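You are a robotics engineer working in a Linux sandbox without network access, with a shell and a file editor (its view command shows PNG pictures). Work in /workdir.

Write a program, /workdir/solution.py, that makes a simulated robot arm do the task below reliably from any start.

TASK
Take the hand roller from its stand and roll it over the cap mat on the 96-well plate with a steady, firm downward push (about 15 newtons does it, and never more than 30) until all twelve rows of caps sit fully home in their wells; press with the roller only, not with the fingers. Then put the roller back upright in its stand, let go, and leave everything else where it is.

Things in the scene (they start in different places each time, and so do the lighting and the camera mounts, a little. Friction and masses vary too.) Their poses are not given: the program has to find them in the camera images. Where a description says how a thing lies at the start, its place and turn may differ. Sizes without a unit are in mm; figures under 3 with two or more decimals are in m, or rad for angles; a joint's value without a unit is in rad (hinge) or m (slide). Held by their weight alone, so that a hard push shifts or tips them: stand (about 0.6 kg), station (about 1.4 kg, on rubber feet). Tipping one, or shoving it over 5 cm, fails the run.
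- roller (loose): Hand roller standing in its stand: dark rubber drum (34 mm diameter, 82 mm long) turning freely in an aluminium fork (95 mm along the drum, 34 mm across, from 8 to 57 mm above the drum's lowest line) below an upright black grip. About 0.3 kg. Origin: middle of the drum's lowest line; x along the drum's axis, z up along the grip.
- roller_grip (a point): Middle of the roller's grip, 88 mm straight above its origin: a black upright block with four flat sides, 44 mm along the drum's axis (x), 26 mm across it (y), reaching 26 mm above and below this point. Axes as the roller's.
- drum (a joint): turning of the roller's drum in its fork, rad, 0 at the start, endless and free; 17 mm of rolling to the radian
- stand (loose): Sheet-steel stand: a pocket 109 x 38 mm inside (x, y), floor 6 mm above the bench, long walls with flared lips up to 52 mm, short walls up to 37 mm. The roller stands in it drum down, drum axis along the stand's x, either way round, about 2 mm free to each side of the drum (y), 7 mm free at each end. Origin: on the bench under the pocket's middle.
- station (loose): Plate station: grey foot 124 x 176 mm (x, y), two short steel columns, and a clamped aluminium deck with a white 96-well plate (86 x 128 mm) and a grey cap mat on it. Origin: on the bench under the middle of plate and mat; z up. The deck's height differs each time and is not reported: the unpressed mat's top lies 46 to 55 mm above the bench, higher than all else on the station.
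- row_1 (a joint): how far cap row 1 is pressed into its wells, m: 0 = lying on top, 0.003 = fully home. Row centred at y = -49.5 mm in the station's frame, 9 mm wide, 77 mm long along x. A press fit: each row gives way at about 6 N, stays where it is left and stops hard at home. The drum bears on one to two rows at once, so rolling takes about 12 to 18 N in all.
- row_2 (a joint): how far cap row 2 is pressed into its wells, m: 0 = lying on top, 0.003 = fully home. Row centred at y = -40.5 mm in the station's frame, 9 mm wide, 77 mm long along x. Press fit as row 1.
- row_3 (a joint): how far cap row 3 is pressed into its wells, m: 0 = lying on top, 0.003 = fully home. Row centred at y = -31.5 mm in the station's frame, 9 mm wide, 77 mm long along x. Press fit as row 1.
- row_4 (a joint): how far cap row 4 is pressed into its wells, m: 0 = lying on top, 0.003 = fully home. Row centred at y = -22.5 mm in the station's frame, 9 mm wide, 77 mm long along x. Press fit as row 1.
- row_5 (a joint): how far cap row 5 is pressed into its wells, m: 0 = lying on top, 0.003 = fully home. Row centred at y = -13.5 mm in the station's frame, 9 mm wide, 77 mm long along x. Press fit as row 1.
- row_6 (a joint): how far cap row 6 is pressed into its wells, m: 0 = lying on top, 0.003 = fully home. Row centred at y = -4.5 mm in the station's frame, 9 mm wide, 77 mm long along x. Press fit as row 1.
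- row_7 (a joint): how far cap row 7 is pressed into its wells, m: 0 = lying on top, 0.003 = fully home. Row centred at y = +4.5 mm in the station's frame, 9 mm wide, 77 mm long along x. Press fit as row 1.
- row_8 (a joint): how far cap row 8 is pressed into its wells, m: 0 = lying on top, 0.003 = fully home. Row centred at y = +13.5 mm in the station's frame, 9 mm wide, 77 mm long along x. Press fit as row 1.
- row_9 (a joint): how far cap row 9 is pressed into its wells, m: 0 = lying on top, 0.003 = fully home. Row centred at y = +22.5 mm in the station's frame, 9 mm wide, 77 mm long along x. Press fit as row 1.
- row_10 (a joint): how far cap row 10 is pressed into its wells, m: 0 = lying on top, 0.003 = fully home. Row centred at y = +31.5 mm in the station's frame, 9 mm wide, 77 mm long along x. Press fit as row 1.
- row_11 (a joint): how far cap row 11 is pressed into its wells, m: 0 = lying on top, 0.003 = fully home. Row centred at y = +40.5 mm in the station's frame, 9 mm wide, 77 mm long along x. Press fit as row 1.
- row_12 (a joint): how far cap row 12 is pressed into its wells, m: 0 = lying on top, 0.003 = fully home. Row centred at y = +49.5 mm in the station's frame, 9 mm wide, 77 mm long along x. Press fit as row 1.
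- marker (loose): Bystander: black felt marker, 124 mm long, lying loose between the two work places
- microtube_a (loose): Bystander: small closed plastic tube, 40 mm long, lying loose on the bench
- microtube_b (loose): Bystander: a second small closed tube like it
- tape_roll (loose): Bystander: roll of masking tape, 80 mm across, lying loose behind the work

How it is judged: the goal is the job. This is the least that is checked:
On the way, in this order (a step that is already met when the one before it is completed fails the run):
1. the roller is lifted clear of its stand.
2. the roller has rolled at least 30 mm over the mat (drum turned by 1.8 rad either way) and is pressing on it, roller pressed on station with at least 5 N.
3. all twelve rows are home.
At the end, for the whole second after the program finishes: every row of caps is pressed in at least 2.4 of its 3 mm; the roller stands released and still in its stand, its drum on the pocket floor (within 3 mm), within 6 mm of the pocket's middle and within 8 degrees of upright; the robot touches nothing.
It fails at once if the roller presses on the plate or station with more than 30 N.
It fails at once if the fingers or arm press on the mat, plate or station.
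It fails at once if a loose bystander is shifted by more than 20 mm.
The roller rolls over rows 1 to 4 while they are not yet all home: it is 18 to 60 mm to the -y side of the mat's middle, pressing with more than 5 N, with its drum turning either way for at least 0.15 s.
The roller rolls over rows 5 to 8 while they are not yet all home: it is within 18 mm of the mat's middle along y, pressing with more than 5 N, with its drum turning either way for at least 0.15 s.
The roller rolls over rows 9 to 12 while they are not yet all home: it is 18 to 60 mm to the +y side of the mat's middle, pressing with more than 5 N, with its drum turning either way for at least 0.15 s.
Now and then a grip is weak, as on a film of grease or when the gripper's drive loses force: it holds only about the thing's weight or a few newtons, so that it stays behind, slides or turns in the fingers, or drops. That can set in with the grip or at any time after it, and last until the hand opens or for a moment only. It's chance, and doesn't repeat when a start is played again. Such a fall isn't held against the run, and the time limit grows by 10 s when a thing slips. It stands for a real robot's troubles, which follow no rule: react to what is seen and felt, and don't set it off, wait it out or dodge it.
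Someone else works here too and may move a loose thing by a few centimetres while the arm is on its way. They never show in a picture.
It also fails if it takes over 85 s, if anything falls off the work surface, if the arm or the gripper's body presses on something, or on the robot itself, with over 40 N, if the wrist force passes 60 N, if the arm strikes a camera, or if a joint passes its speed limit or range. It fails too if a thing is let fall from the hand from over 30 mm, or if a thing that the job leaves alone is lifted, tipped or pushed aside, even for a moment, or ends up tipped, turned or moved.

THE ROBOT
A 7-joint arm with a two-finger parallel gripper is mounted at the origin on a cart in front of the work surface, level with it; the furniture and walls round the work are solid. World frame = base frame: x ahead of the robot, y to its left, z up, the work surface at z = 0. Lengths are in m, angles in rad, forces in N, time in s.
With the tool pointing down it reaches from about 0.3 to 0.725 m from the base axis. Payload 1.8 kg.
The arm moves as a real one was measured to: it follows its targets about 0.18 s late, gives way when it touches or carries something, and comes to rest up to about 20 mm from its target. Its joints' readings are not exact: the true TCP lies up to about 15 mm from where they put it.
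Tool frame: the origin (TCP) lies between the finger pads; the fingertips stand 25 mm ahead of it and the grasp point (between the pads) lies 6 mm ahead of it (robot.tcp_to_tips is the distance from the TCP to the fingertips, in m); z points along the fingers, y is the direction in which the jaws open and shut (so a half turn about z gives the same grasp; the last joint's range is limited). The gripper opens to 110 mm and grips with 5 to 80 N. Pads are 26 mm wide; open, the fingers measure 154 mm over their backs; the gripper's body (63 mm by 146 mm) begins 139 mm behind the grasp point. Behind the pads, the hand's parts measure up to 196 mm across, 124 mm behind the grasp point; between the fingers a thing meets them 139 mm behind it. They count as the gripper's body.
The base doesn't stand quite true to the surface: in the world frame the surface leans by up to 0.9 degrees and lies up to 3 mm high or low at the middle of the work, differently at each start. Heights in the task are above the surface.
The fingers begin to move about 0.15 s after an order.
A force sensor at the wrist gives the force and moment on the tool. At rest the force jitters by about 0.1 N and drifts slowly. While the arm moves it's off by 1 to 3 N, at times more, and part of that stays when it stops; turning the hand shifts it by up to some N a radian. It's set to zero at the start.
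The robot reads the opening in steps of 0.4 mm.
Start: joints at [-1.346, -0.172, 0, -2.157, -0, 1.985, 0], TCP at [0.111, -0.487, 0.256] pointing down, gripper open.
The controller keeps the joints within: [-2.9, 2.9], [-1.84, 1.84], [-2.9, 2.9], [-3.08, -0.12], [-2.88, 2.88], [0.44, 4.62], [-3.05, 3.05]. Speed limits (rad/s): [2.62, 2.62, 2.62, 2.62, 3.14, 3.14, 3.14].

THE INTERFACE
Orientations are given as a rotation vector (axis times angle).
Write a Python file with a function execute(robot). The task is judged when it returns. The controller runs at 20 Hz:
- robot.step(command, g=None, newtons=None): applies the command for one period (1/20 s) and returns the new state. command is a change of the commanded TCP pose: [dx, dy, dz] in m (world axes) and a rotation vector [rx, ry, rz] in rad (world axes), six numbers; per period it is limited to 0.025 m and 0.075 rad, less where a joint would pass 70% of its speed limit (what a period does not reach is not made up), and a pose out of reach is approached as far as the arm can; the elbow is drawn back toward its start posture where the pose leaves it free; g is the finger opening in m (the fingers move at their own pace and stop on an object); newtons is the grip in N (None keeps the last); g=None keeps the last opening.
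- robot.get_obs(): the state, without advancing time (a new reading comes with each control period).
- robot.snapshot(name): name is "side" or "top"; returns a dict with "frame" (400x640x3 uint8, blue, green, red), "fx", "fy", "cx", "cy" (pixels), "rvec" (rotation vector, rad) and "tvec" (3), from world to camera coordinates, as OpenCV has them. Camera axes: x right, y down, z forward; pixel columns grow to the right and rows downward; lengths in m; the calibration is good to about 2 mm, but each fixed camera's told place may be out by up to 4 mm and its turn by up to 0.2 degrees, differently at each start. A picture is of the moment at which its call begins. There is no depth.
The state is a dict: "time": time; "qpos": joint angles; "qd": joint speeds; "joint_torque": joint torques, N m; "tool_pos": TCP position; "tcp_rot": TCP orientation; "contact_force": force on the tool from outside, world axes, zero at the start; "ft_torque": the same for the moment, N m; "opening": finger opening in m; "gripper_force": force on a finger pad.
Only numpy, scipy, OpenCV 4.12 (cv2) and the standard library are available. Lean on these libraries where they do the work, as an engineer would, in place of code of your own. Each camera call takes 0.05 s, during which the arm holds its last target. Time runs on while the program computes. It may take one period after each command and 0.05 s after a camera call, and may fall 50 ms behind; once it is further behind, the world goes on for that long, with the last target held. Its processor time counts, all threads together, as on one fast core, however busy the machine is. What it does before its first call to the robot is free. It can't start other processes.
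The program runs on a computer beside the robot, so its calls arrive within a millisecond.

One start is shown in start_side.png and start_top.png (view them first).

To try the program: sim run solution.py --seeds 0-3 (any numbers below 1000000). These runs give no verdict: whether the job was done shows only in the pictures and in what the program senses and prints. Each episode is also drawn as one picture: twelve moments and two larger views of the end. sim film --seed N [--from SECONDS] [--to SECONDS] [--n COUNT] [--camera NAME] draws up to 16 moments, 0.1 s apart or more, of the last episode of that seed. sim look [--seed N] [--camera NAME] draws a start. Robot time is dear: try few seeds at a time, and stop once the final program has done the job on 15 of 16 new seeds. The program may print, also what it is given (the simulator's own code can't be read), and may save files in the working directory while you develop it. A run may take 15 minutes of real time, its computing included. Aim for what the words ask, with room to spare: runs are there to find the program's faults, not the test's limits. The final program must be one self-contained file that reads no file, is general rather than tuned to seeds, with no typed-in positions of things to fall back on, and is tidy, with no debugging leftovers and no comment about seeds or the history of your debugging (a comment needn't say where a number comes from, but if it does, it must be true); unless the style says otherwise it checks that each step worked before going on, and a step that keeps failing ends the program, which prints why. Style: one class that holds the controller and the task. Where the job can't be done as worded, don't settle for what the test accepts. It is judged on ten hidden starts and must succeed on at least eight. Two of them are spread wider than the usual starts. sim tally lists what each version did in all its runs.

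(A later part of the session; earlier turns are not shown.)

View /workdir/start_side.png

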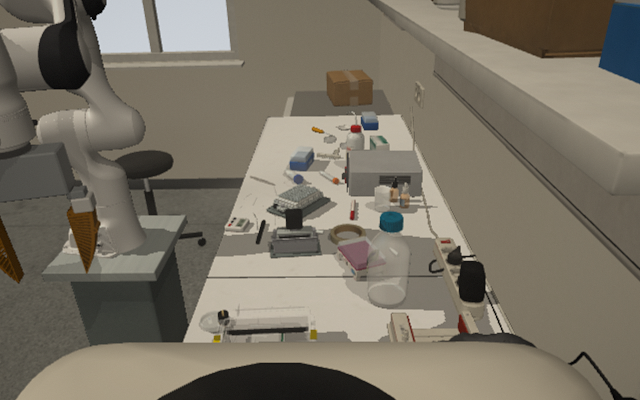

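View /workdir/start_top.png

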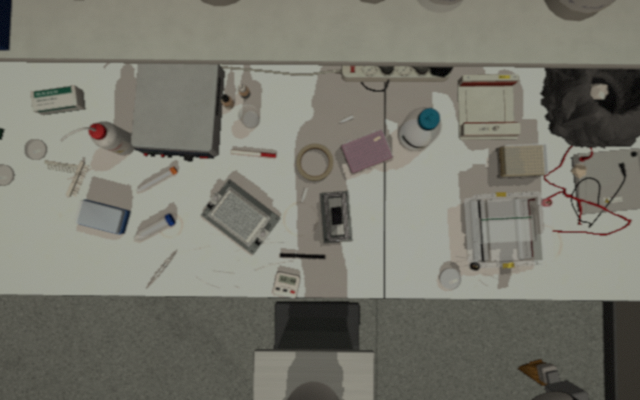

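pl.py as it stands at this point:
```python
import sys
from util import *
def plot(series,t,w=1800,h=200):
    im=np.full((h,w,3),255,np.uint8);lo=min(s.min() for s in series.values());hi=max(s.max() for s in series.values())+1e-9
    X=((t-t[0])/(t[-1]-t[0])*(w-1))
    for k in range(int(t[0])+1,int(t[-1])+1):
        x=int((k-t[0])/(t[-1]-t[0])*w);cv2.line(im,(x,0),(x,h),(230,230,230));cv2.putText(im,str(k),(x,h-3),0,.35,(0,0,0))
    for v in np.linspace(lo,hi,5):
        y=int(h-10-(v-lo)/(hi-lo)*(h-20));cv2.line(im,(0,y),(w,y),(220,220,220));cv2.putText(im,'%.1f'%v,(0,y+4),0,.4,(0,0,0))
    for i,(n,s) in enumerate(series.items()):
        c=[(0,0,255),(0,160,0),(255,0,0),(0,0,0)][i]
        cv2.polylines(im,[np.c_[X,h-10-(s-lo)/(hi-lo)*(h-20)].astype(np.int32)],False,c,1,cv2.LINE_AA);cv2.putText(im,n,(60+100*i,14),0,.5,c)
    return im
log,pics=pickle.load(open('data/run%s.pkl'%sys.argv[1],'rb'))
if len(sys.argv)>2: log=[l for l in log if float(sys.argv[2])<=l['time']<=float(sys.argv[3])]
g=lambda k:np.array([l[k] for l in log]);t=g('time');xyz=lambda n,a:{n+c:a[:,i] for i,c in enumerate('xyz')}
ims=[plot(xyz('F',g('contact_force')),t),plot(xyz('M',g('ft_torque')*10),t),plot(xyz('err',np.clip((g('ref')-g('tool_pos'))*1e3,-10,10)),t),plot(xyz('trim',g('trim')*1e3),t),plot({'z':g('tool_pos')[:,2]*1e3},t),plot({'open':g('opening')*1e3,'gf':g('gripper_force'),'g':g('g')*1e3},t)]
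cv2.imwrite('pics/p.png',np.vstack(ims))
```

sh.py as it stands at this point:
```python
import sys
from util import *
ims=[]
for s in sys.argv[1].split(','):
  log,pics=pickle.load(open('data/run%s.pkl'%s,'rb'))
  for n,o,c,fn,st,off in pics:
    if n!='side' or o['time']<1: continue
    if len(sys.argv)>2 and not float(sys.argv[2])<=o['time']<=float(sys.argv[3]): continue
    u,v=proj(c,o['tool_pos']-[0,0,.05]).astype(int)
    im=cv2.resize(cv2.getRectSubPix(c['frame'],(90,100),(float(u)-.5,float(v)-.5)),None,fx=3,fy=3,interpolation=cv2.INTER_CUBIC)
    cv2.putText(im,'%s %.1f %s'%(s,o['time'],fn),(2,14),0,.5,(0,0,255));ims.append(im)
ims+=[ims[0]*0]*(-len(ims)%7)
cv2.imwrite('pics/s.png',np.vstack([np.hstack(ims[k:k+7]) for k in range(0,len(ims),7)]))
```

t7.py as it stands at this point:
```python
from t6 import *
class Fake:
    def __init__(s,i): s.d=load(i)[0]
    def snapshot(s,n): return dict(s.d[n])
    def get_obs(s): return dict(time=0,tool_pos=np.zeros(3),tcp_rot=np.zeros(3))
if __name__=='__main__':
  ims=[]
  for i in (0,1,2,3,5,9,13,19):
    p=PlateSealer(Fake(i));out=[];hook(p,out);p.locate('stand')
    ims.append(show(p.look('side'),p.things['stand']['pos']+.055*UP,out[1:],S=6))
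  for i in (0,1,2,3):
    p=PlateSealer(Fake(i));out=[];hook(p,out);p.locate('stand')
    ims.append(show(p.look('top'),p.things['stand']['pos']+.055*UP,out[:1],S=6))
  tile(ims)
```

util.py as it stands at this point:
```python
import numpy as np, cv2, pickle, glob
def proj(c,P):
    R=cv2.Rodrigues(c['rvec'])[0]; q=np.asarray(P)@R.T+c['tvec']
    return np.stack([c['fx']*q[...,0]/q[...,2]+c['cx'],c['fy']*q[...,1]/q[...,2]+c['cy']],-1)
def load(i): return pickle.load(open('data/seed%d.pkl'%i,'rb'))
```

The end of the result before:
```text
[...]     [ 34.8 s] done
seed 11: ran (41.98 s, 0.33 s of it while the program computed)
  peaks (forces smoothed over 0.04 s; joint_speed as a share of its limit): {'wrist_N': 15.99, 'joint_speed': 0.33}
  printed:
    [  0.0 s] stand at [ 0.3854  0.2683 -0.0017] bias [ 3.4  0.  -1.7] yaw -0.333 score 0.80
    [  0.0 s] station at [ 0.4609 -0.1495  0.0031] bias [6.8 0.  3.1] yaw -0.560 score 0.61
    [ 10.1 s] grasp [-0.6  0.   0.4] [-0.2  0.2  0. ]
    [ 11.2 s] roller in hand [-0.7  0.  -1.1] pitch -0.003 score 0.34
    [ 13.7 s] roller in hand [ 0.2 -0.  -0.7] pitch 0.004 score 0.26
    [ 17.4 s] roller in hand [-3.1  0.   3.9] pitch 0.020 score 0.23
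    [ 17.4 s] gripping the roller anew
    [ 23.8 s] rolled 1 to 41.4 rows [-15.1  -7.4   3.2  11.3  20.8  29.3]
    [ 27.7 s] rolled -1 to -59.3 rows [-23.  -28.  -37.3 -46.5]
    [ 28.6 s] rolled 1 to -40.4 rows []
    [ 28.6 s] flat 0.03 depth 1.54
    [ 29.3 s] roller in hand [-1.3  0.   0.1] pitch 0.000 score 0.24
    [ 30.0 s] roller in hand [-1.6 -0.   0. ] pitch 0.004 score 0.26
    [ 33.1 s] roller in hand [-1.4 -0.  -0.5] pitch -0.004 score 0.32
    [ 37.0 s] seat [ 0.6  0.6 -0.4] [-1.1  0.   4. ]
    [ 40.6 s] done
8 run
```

```bash
cd /workdir; python3 pl.py 5 6 40; cp pics/p.png pics/p1.png;  python3 pl.py 9 6 40; python3 sh.py 5,9 5 42
```

View /workdir/pics/p1.png

View /workdir/pics/p.png

View /workdir/pics/s.png

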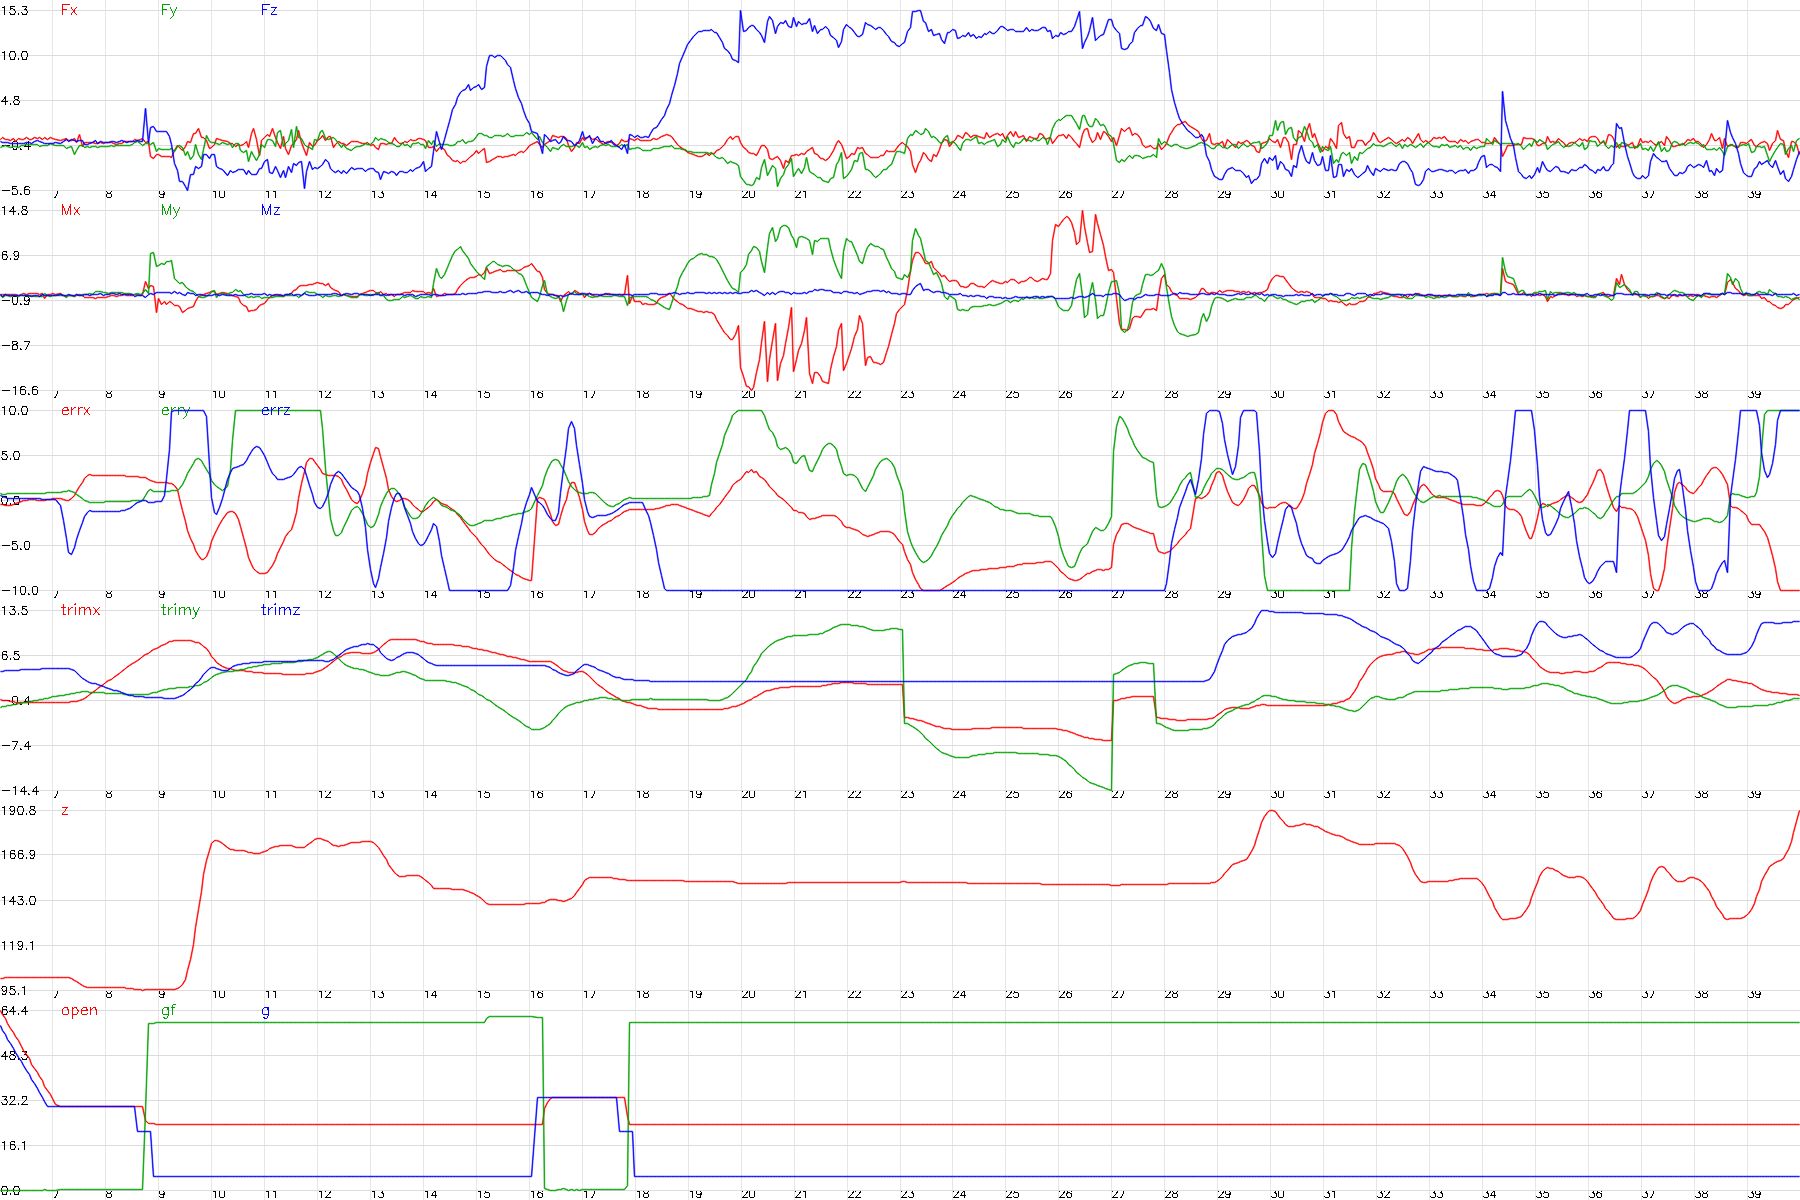

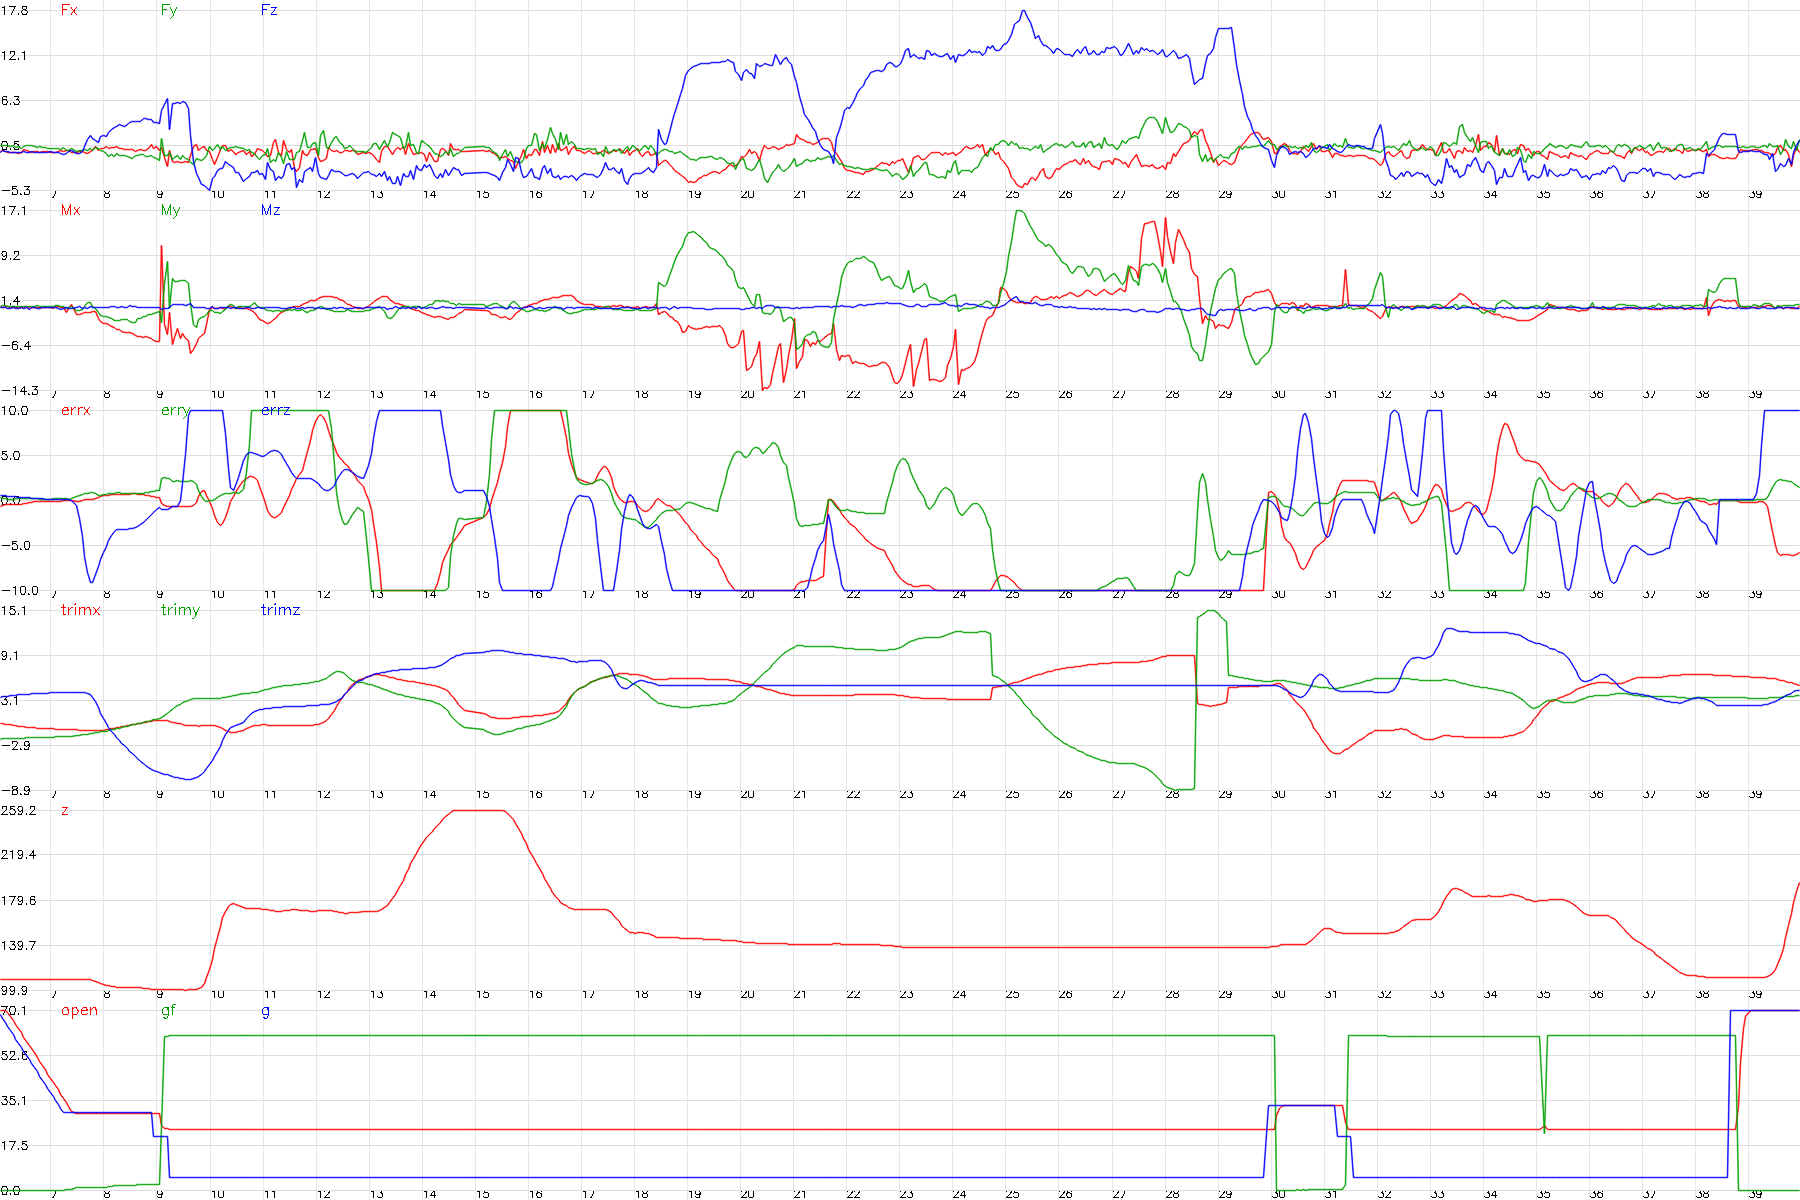

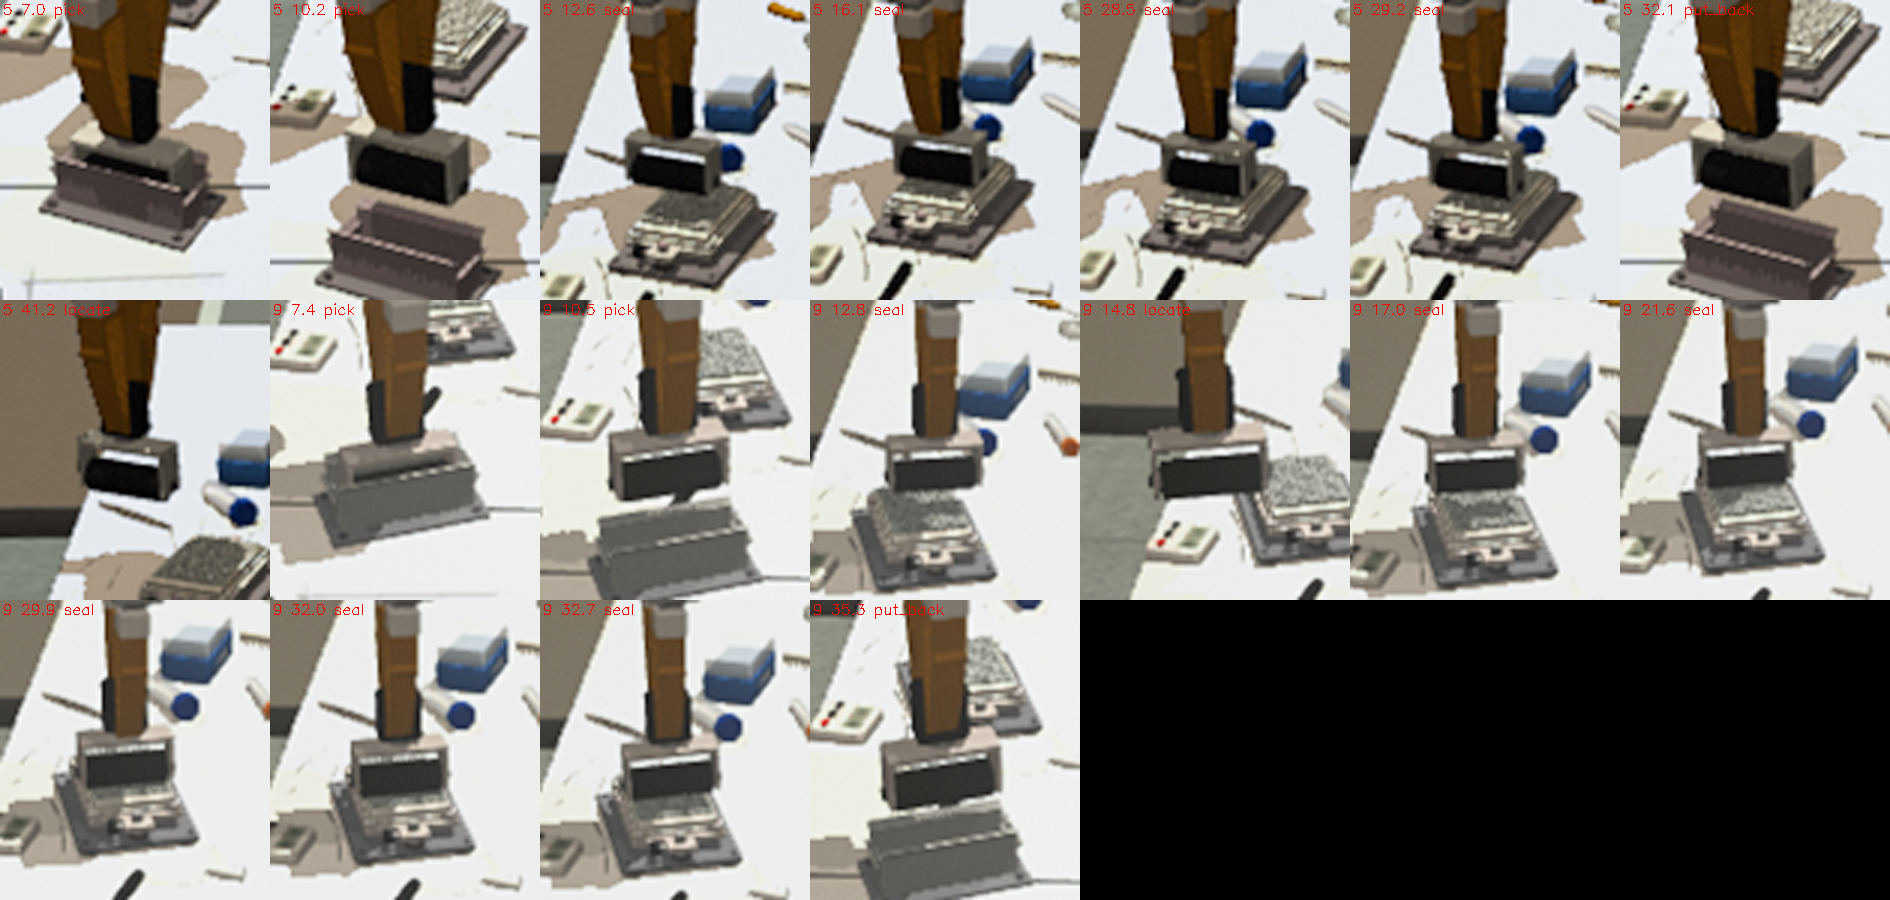

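```bash
cd /workdir; cat > t10.py <<'E'
from t7 import *
def meas(p,top):
    pose,s=p.search(top,STAND_PLAN+ROLLER_PLAN);pose1,s1=p.search(top,STAND_PLAN);pose2,s2=p.search(top,ROLLER_PLAN)
    sh=[[.009,0,0],[0,.009,0]]
    j,Rj,_=p.fit(top,FULL_STAND_TOP,pose[:3],turn(pose[3]),sh,.06*UP)
    a,R,sa=p.fit(top,FULL_STAND_TOP[:1],pose[:3],turn(pose[3]),sh,.06*UP);b,R2,sb=p.fit(top,FULL_STAND_TOP[1:],pose[:3],turn(pose[3]),sh,.06*UP)
    return f'{s:.2f} base {s1:.2f} {np.linalg.norm(pose1-pose):.3f} rol {s2:.2f} off {(R.inv().apply(b-a)*1e3).round(1)[:2]} dyaw {(R2*R.inv()).as_rotvec()[2]:.3f} {(Rj*R.inv()).as_rotvec()[2]:.3f} {sa:.2f} {sb:.2f} at {a.round(4)[:2]}'
for i in range(20):
    p=PlateSealer(Fake(i));print(i,meas(p,p.look('top')))
    if i<12 and i not in(2,5):
        log,pics=pickle.load(open('data/run%d.pkl'%i,'rb'));print('  END',meas(p,prep([q for q in pics if q[0]=='top'][-1][2])))
E
python3 t10.py
```

```text
0 0.78 base 0.90 0.000 rol 0.72 off [0.3 0.6] dyaw 0.002 0.002 0.17 0.23 at [0.494 0.246]
  END 0.84 base 0.89 0.087 rol 0.81 off [-0.6  1.9] dyaw 0.005 0.000 0.18 0.23 at [0.4932 0.2477]
1 0.79 base 0.91 0.003 rol 0.75 off [2.2 0.3] dyaw 0.010 0.000 0.19 0.22 at [ 0.4875 -0.2586]
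  END 0.76 base 0.91 0.006 rol 0.73 off [-0.1  2.7] dyaw 0.009 0.003 0.19 0.18 at [ 0.4876 -0.256 ]
2 0.81 base 0.89 0.000 rol 0.77 off [-1.2  1. ] dyaw -0.005 -0.000 0.16 0.23 at [0.4903 0.2171]
3 0.78 base 0.87 0.004 rol 0.76 off [-1.1 -1.2] dyaw 0.000 0.002 0.15 0.21 at [ 0.4191 -0.1611]
  END 0.59 base 0.87 0.009 rol 0.59 off [-3.3 10.6] dyaw -0.007 -0.005 0.15 0.13 at [ 0.4192 -0.1608]
4 0.79 base 0.85 0.087 rol 0.76 off [-1.3  3.2] dyaw 0.001 -0.007 0.11 0.22 at [0.6095 0.1813]
  END 0.81 base 0.85 0.087 rol 0.79 off [-2.4  4.1] dyaw 0.005 -0.002 0.12 0.24 at [0.6107 0.1839]
5 0.79 base 0.87 0.004 rol 0.76 off [ 0.6 -0.5] dyaw -0.005 0.005 0.13 0.21 at [ 0.4595 -0.2123]
6 0.73 base 0.81 0.004 rol 0.72 off [ 4.  -0.3] dyaw -0.010 -0.008 0.10 0.19 at [0.4911 0.2963]
  END 0.71 base 0.80 0.007 rol 0.72 off [ 8.6 -0.2] dyaw -0.005 0.003 0.10 0.18 at [0.4912 0.297 ]
7 0.78 base 0.88 0.004 rol 0.73 off [-1.  -1.8] dyaw 0.005 0.005 0.15 0.23 at [ 0.4813 -0.28  ]
  END 0.78 base 0.88 0.003 rol 0.74 off [-0.9 -2.7] dyaw 0.005 -0.005 0.15 0.24 at [ 0.4784 -0.2704]
8 0.76 base 0.84 0.000 rol 0.71 off [-2.4  0.9] dyaw 0.005 0.000 0.12 0.21 at [0.522 0.237]
  END 0.77 base 0.84 0.003 rol 0.73 off [-2.   2.5] dyaw -0.008 -0.007 0.12 0.22 at [0.522  0.2373]
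9 0.72 base 0.84 0.003 rol 0.69 off [ 4.6 -0.2] dyaw -0.016 -0.016 0.11 0.20 at [ 0.4567 -0.1889]
  END 0.74 base 0.83 0.003 rol 0.75 off [ 5.9 -2.4] dyaw 0.000 0.007 0.11 0.22 at [ 0.4534 -0.1802]
10 0.79 base 0.88 0.000 rol 0.75 off [0.2 0.2] dyaw -0.003 -0.003 0.14 0.18 at [0.5381 0.2491]
  END 0.81 base 0.87 0.000 rol 0.79 off [1.8 2.9] dyaw 0.000 0.003 0.14 0.16 at [0.5375 0.2508]
11 0.80 base 0.87 0.000 rol 0.76 off [-0.4  1.5] dyaw 0.003 0.003 0.15 0.21 at [0.3822 0.267 ]
  END 0.80 base 0.87 0.003 rol 0.77 off [-1.2  0.6] dyaw -0.005 0.000 0.15 0.21 at [0.3823 0.2662]
12 0.78 base 0.87 0.003 rol 0.74 off [-0.4 -3. ] dyaw -0.012 -0.015 0.12 0.22 at [ 0.5429 -0.2695]
13 0.73 base 0.87 0.000 rol 0.66 off [ 1.2 -0.7] dyaw 0.000 0.008 0.13 0.15 at [ 0.5445 -0.1806]
14 0.70 base 0.85 0.087 rol 0.65 off [-3.9  0.5] dyaw 0.000 0.000 0.13 0.18 at [ 0.4913 -0.1403]
15 0.76 base 0.81 0.003 rol 0.74 off [-2.   0.5] dyaw 0.000 -0.000 0.10 0.18 at [0.4192 0.2161]
16 0.75 base 0.84 0.000 rol 0.71 off [-0.5  0.6] dyaw -0.018 -0.007 0.11 0.19 at [ 0.3986 -0.1573]
17 0.79 base 0.85 0.003 rol 0.76 off [2.4 0.4] dyaw 0.001 -0.003 0.12 0.17 at [0.4186 0.2173]
18 0.81 base 0.89 0.000 rol 0.76 off [-1.6 -1. ] dyaw -0.005 0.000 0.16 0.19 at [ 0.4155 -0.1177]
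19 0.76 base 0.89 0.087 rol 0.70 off [-0.8 -1.4] dyaw 0.007 0.007 0.16 0.21 at [ 0.498  -0.2647]
```

```bash
cd /workdir; cat > t11.py <<'E'
from t7 import *
ims=[]
def go(p,top,txt):
    pose,s=p.search(top,STAND_PLAN+ROLLER_PLAN);sh=[[.009,0,0],[0,.009,0]];out=[];hook(p,out)
    a,R,sa=p.fit(top,FULL_STAND_TOP[:1],pose[:3],turn(pose[3]),sh,.06*UP);b,R2,sb=p.fit(top,FULL_STAND_TOP[1:],pose[:3],turn(pose[3]),sh,.06*UP)
    ims.append(show(top,a+.05*UP,out,r=32,S=7,txt=txt+str((R.inv().apply(b-a)*1e3).round(1))))
for i in(6,9,14,3):
    p=PlateSealer(Fake(i));go(p,p.look('top'),str(i))
for i in(6,9,4,3):
    p=PlateSealer(Fake(i));log,pics=pickle.load(open('data/run%d.pkl'%i,'rb'));go(p,prep([q for q in pics if q[0]=='top'][-1][2]),'END%d'%i)
for i in(6,9,4,3):
    log,pics=pickle.load(open('data/run%d.pkl'%i,'rb'));q=pics[-1];ims.append(show(q[2],q[4]['stand'][0]+.05*UP,[],r=32,S=7))
tile(ims)
E
python3 t11.py
```

View /workdir/pics/z.png

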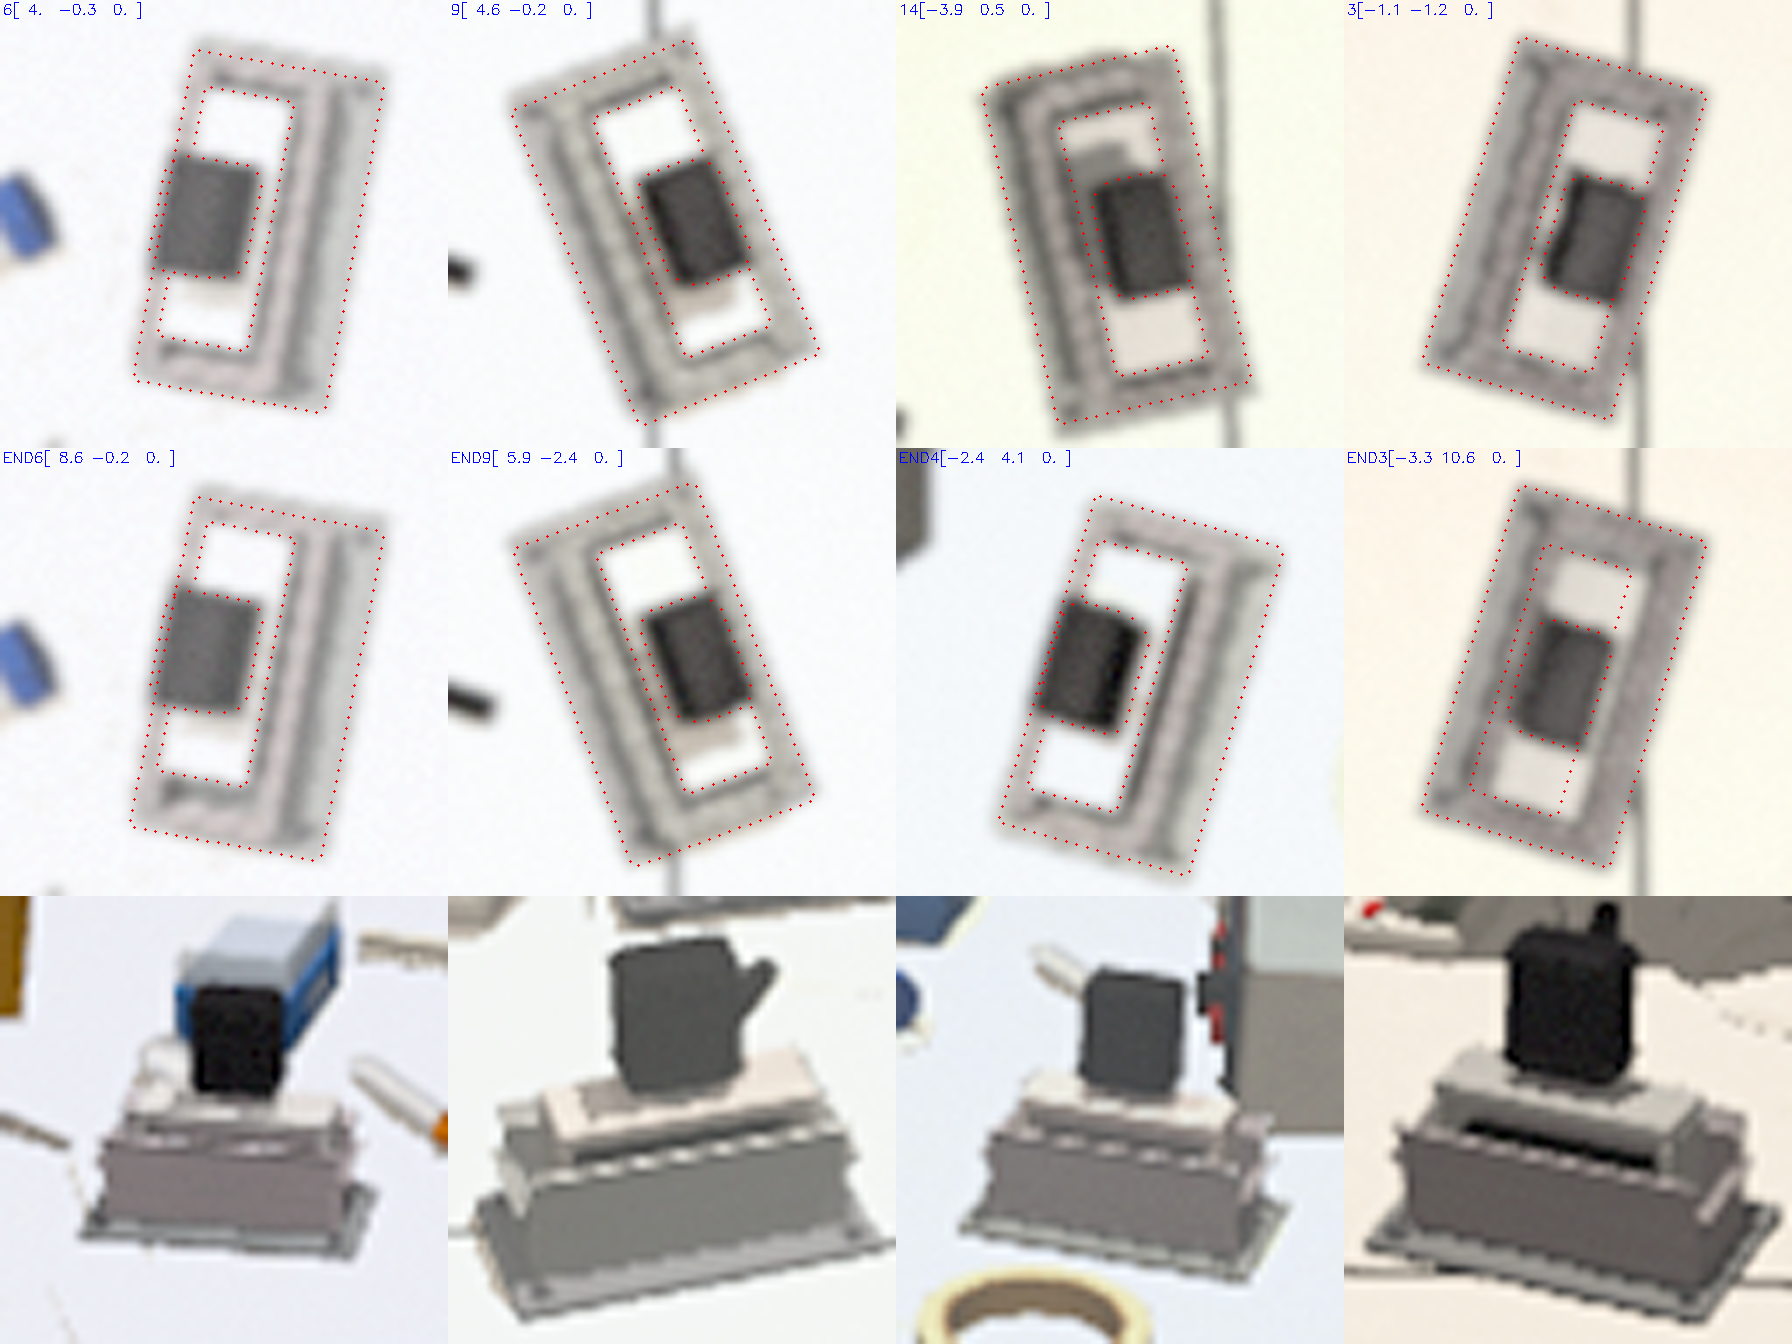

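```bash
cd /workdir; sim film --seed 5 --from 34.3 --to 36.6 --n 2 --camera side; sim film --seed 5 --from 34.4 --to 34.5 --n 1 --camera x; python3 - <<'E'
from util import *
from scipy.spatial.transform import Rotation as Rot
for s,ts in((5,(34.35,36.5,38.6,45.5,47.8)),(6,(30.55,)),(2,(21.3,56.5,81.2))):
  log,pics=pickle.load(open('data/run%d.pkl'%s,'rb'))
  for t in ts:
    L=[l for l in log if t-.3<l['time']<t+.25];l=max(L,key=lambda l:l['contact_force'][2]);k=[i for i,m in enumerate(L) if m is l][0]
    for l in L[k:k+3]:
        R=(Rot.from_rotvec(l['tcp_rot'])*Rot.from_rotvec([np.pi,0,0])).inv()
        F=R.apply(l['contact_force']-l['zero'][:3]);M=R.apply(l['ft_torque']-l['zero'][3:])
        print(s,round(l['time'],2),F.round(1),M.round(2),'x0 y0',((-M[1]-.35*F[0])/F[2]*1e3).round(),((M[0]-.35*F[1])/F[2]*1e3).round(),(l['tool_pos']*1e3).round(1))
    print()
E
```

```text
picture: /workdir/pics/part_0_5.png
5 34.4 [-1.7 -0.4  9.3] [0.17 0.81 0.05] x0 y0 -25.0 32.0 [ 463.9 -215.1  132.5]
5 34.45 [-1.  -0.   5.9] [0.06 0.51 0.04] x0 y0 -28.0 12.0 [ 464.5 -215.3  132.7]
5 34.5 [-0.5  0.2  5.1] [0.08 0.41 0.01] x0 y0 -49.0 5.0 [ 464.9 -215.5  132.8]

5 36.55 [-0.6  0.3  5.6] [0.19 0.27 0.01] x0 y0 -10.0 17.0 [ 469.4 -217.6  132.6]
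5 36.6 [ 0.1 -0.2  5. ] [0.13 0.15 0.  ] x0 y0 -35.0 43.0 [ 469.9 -218.   132.8]
5 36.65 [-0.4  0.3  5.1] [0.28 0.23 0.01] x0 y0 -17.0 31.0 [ 470.2 -218.3  132.7]

5 38.65 [ 0.  -0.5  6.2] [0.08 0.37 0.03] x0 y0 -61.0 39.0 [ 459.1 -212.2  132.7]
5 38.7 [ 0.1 -0.2  4.8] [0.16 0.33 0.04] x0 y0 -74.0 47.0 [ 459.7 -212.7  132.9]
5 38.75 [ 0.2 -0.2  4.2] [0.15 0.2  0.02] x0 y0 -66.0 50.0 [ 459.9 -212.9  132.9]

5 45.55 [-1.9 -1.1 10.1] [-0.34  0.93  0.05] x0 y0 -26.0 3.0 [ 465.5 -213.5  132.8]
5 45.6 [-0.5 -0.1  4.5] [0.01 0.41 0.02] x0 y0 -53.0 11.0 [ 465.9 -214.1  133. ]
5 45.65 [-0.5 -0.4  3.8] [-0.04  0.41  0.04] x0 y0 -60.0 22.0 [ 466.  -214.2  133. ]

5 47.8 [-1.2 -0.3  8.6] [0.15 0.52 0.02] x0 y0 -13.0 30.0 [ 471.6 -217.   132.7]
5 47.85 [-1.   0.2  8.5] [0.08 0.41 0.02] x0 y0 -6.0 3.0 [ 471.8 -217.1  132.7]
5 47.9 [-0.2  0.3  3.5] [ 0.1   0.13 -0.  ] x0 y0 -14.0 -1.0 [ 471.9 -217.2  133. ]

6 30.7 [-0.9 -0.2  5.8] [-0.28  0.42 -0.01] x0 y0 -20.0 -33.0 [505.  292.8 140. ]
6 30.75 [-0.7 -0.1  3. ] [-0.09  0.36  0.02] x0 y0 -39.0 -20.0 [505.1 292.7 140.2]

2 21.29 [-1.9 -0.3  7. ] [-0.37  0.32 -0.05] x0 y0 47.0 -40.0 [479.7 220.2 129.2]
2 21.34 [-0.9  0.7  0.6] [ 0.35  0.28 -0.  ] x0 y0 63.0 179.0 [480.5 220.5 128.6]
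2 21.39 [ 0.7  0.4 -0.3] [ 0.11 -0.17  0.  ] x0 y0 238.0 130.0 [481.1 220.8 127.8]

2 56.49 [-1.6  0.5  6.5] [-0.32  0.34 -0.04] x0 y0 33.0 -76.0 [486.7 218.9 136.7]
2 56.54 [-0.3 -0.7  4.6] [-0.46 -0.15 -0.04] x0 y0 58.0 -43.0 [487.3 219.3 136.6]
2 56.59 [-0.7  0.6  0.8] [ 0.29  0.12 -0.01] x0 y0 147.0 90.0 [487.8 219.5 136.7]

2 81.24 [-1.3 -0.3  5.7] [-0.28  0.17 -0.07] x0 y0 48.0 -30.0 [498.1 214.7 136.7]
2 81.29 [-1.1 -0.3  4. ] [-0.34 -0.03 -0.05] x0 y0 98.0 -63.0 [498.5 215.  136.5]
2 81.34 [-0.6  1.   0.2] [ 0.12 -0.13 -0.02] x0 y0 1354.0 -916.0 [498.8 215.2 136.2]

refused: cameras: side, top
```

```bash
cd /workdir; cat > t12.py <<'E'
from t7 import *
from scipy.optimize import minimize
D=[]
for i in range(20):
    p=PlateSealer(Fake(i));p.say=lambda t:0;p.locate('stand');t=p.things['stand'];D.append((p,p.look('top'),p.look('side'),t['pos']-t['bias'],t['rot'],t['bias']))
sh=[[.005,0,0],[0,.005,0]]
for nm,f,x0 in(('base',lambda x:[(box(x[0],x[1],1,6),1)],[131,75.]),('fork',lambda x:[(box(x[0],x[1],63,63),-1),(FULL_STAND_TOP[2][0],0)],[95,34.])):
    r=minimize(lambda x:-np.mean([p.fit(c,f(x),pos,R,sh)[2] for p,c,_,pos,R,_ in D]),x0,method='Nelder-Mead',options=dict(initial_simplex=np.array(x0)+[[0,0],[3,0],[0,3]],maxfev=40));print(nm,r.x,r.fun)
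    if nm=='base':B=f(r.x)
    else:Fk=f(r.x)
for p,c,s,pos,R,b in D:
    a=p.fit(c,B,pos,R,sh)[0];f=p.fit(c,Fk,pos,R,sh)[0];g=p.fit(c,FULL_STAND_TOP[2:],pos,R,sh)[0]
    s2=[R.apply([.007,0,0]),[0,0,.004]]
    a2=p.fit(s,[(B[0][0],1),(STAND[1][0],1),(FULL_STAND[2][0],0)],pos+b,R,s2)[0];g2=p.fit(s,FULL_STAND[3:],pos+b,R,s2)[0]
    print([(R.inv().apply(d)*1e3).round(1)[0].item() for d in(f-a,g-a,g2-a2)],[(R.inv().apply(d)*1e3).round(1)[1].item() for d in(f-a,g-a)])
E
python3 t12.py
```

```text
base [135.41057041  75.80647856] -0.14309610426425934
fork [94.62914276 33.75606918] -0.1705055981874466
[-0.3, -0.3, 0.4] [0.2, 1.7]
[0.8, 1.0, 0.7] [0.5, -0.6]
[-0.0, -0.4, 0.5] [0.3, 2.2]
[-1.1, -0.7, -0.7] [-0.9, -2.2]
[0.4, 1.2, -0.3] [2.7, 4.6]
[0.4, 1.1, -0.2] [0.2, -1.8]
[1.3, 1.5, -0.4] [-0.6, -0.0]
[-0.5, -1.4, -0.6] [-1.6, -2.6]
[0.2, 0.7, 0.7] [0.3, 1.7]
[1.7, 0.8, 1.2] [-0.3, -1.4]
[-0.5, 1.7, 0.8] [-0.8, 0.9]
[1.2, -0.8, -1.1] [1.1, 2.0]
[-1.5, -1.2, -1.8] [-2.4, -3.6]
[0.6, 0.8, 0.4] [-0.7, -1.0]
[-1.9, -1.1, -0.6] [0.8, 0.3]
[0.2, 0.2, -0.5] [-0.3, 1.5]
[0.2, 0.5, -0.3] [0.7, 0.1]
[0.5, 0.1, -0.9] [-0.3, 0.3]
[-0.7, -0.6, -0.2] [-0.5, -1.9]
[-0.7, -0.1, -0.5] [-0.9, -1.9]
```

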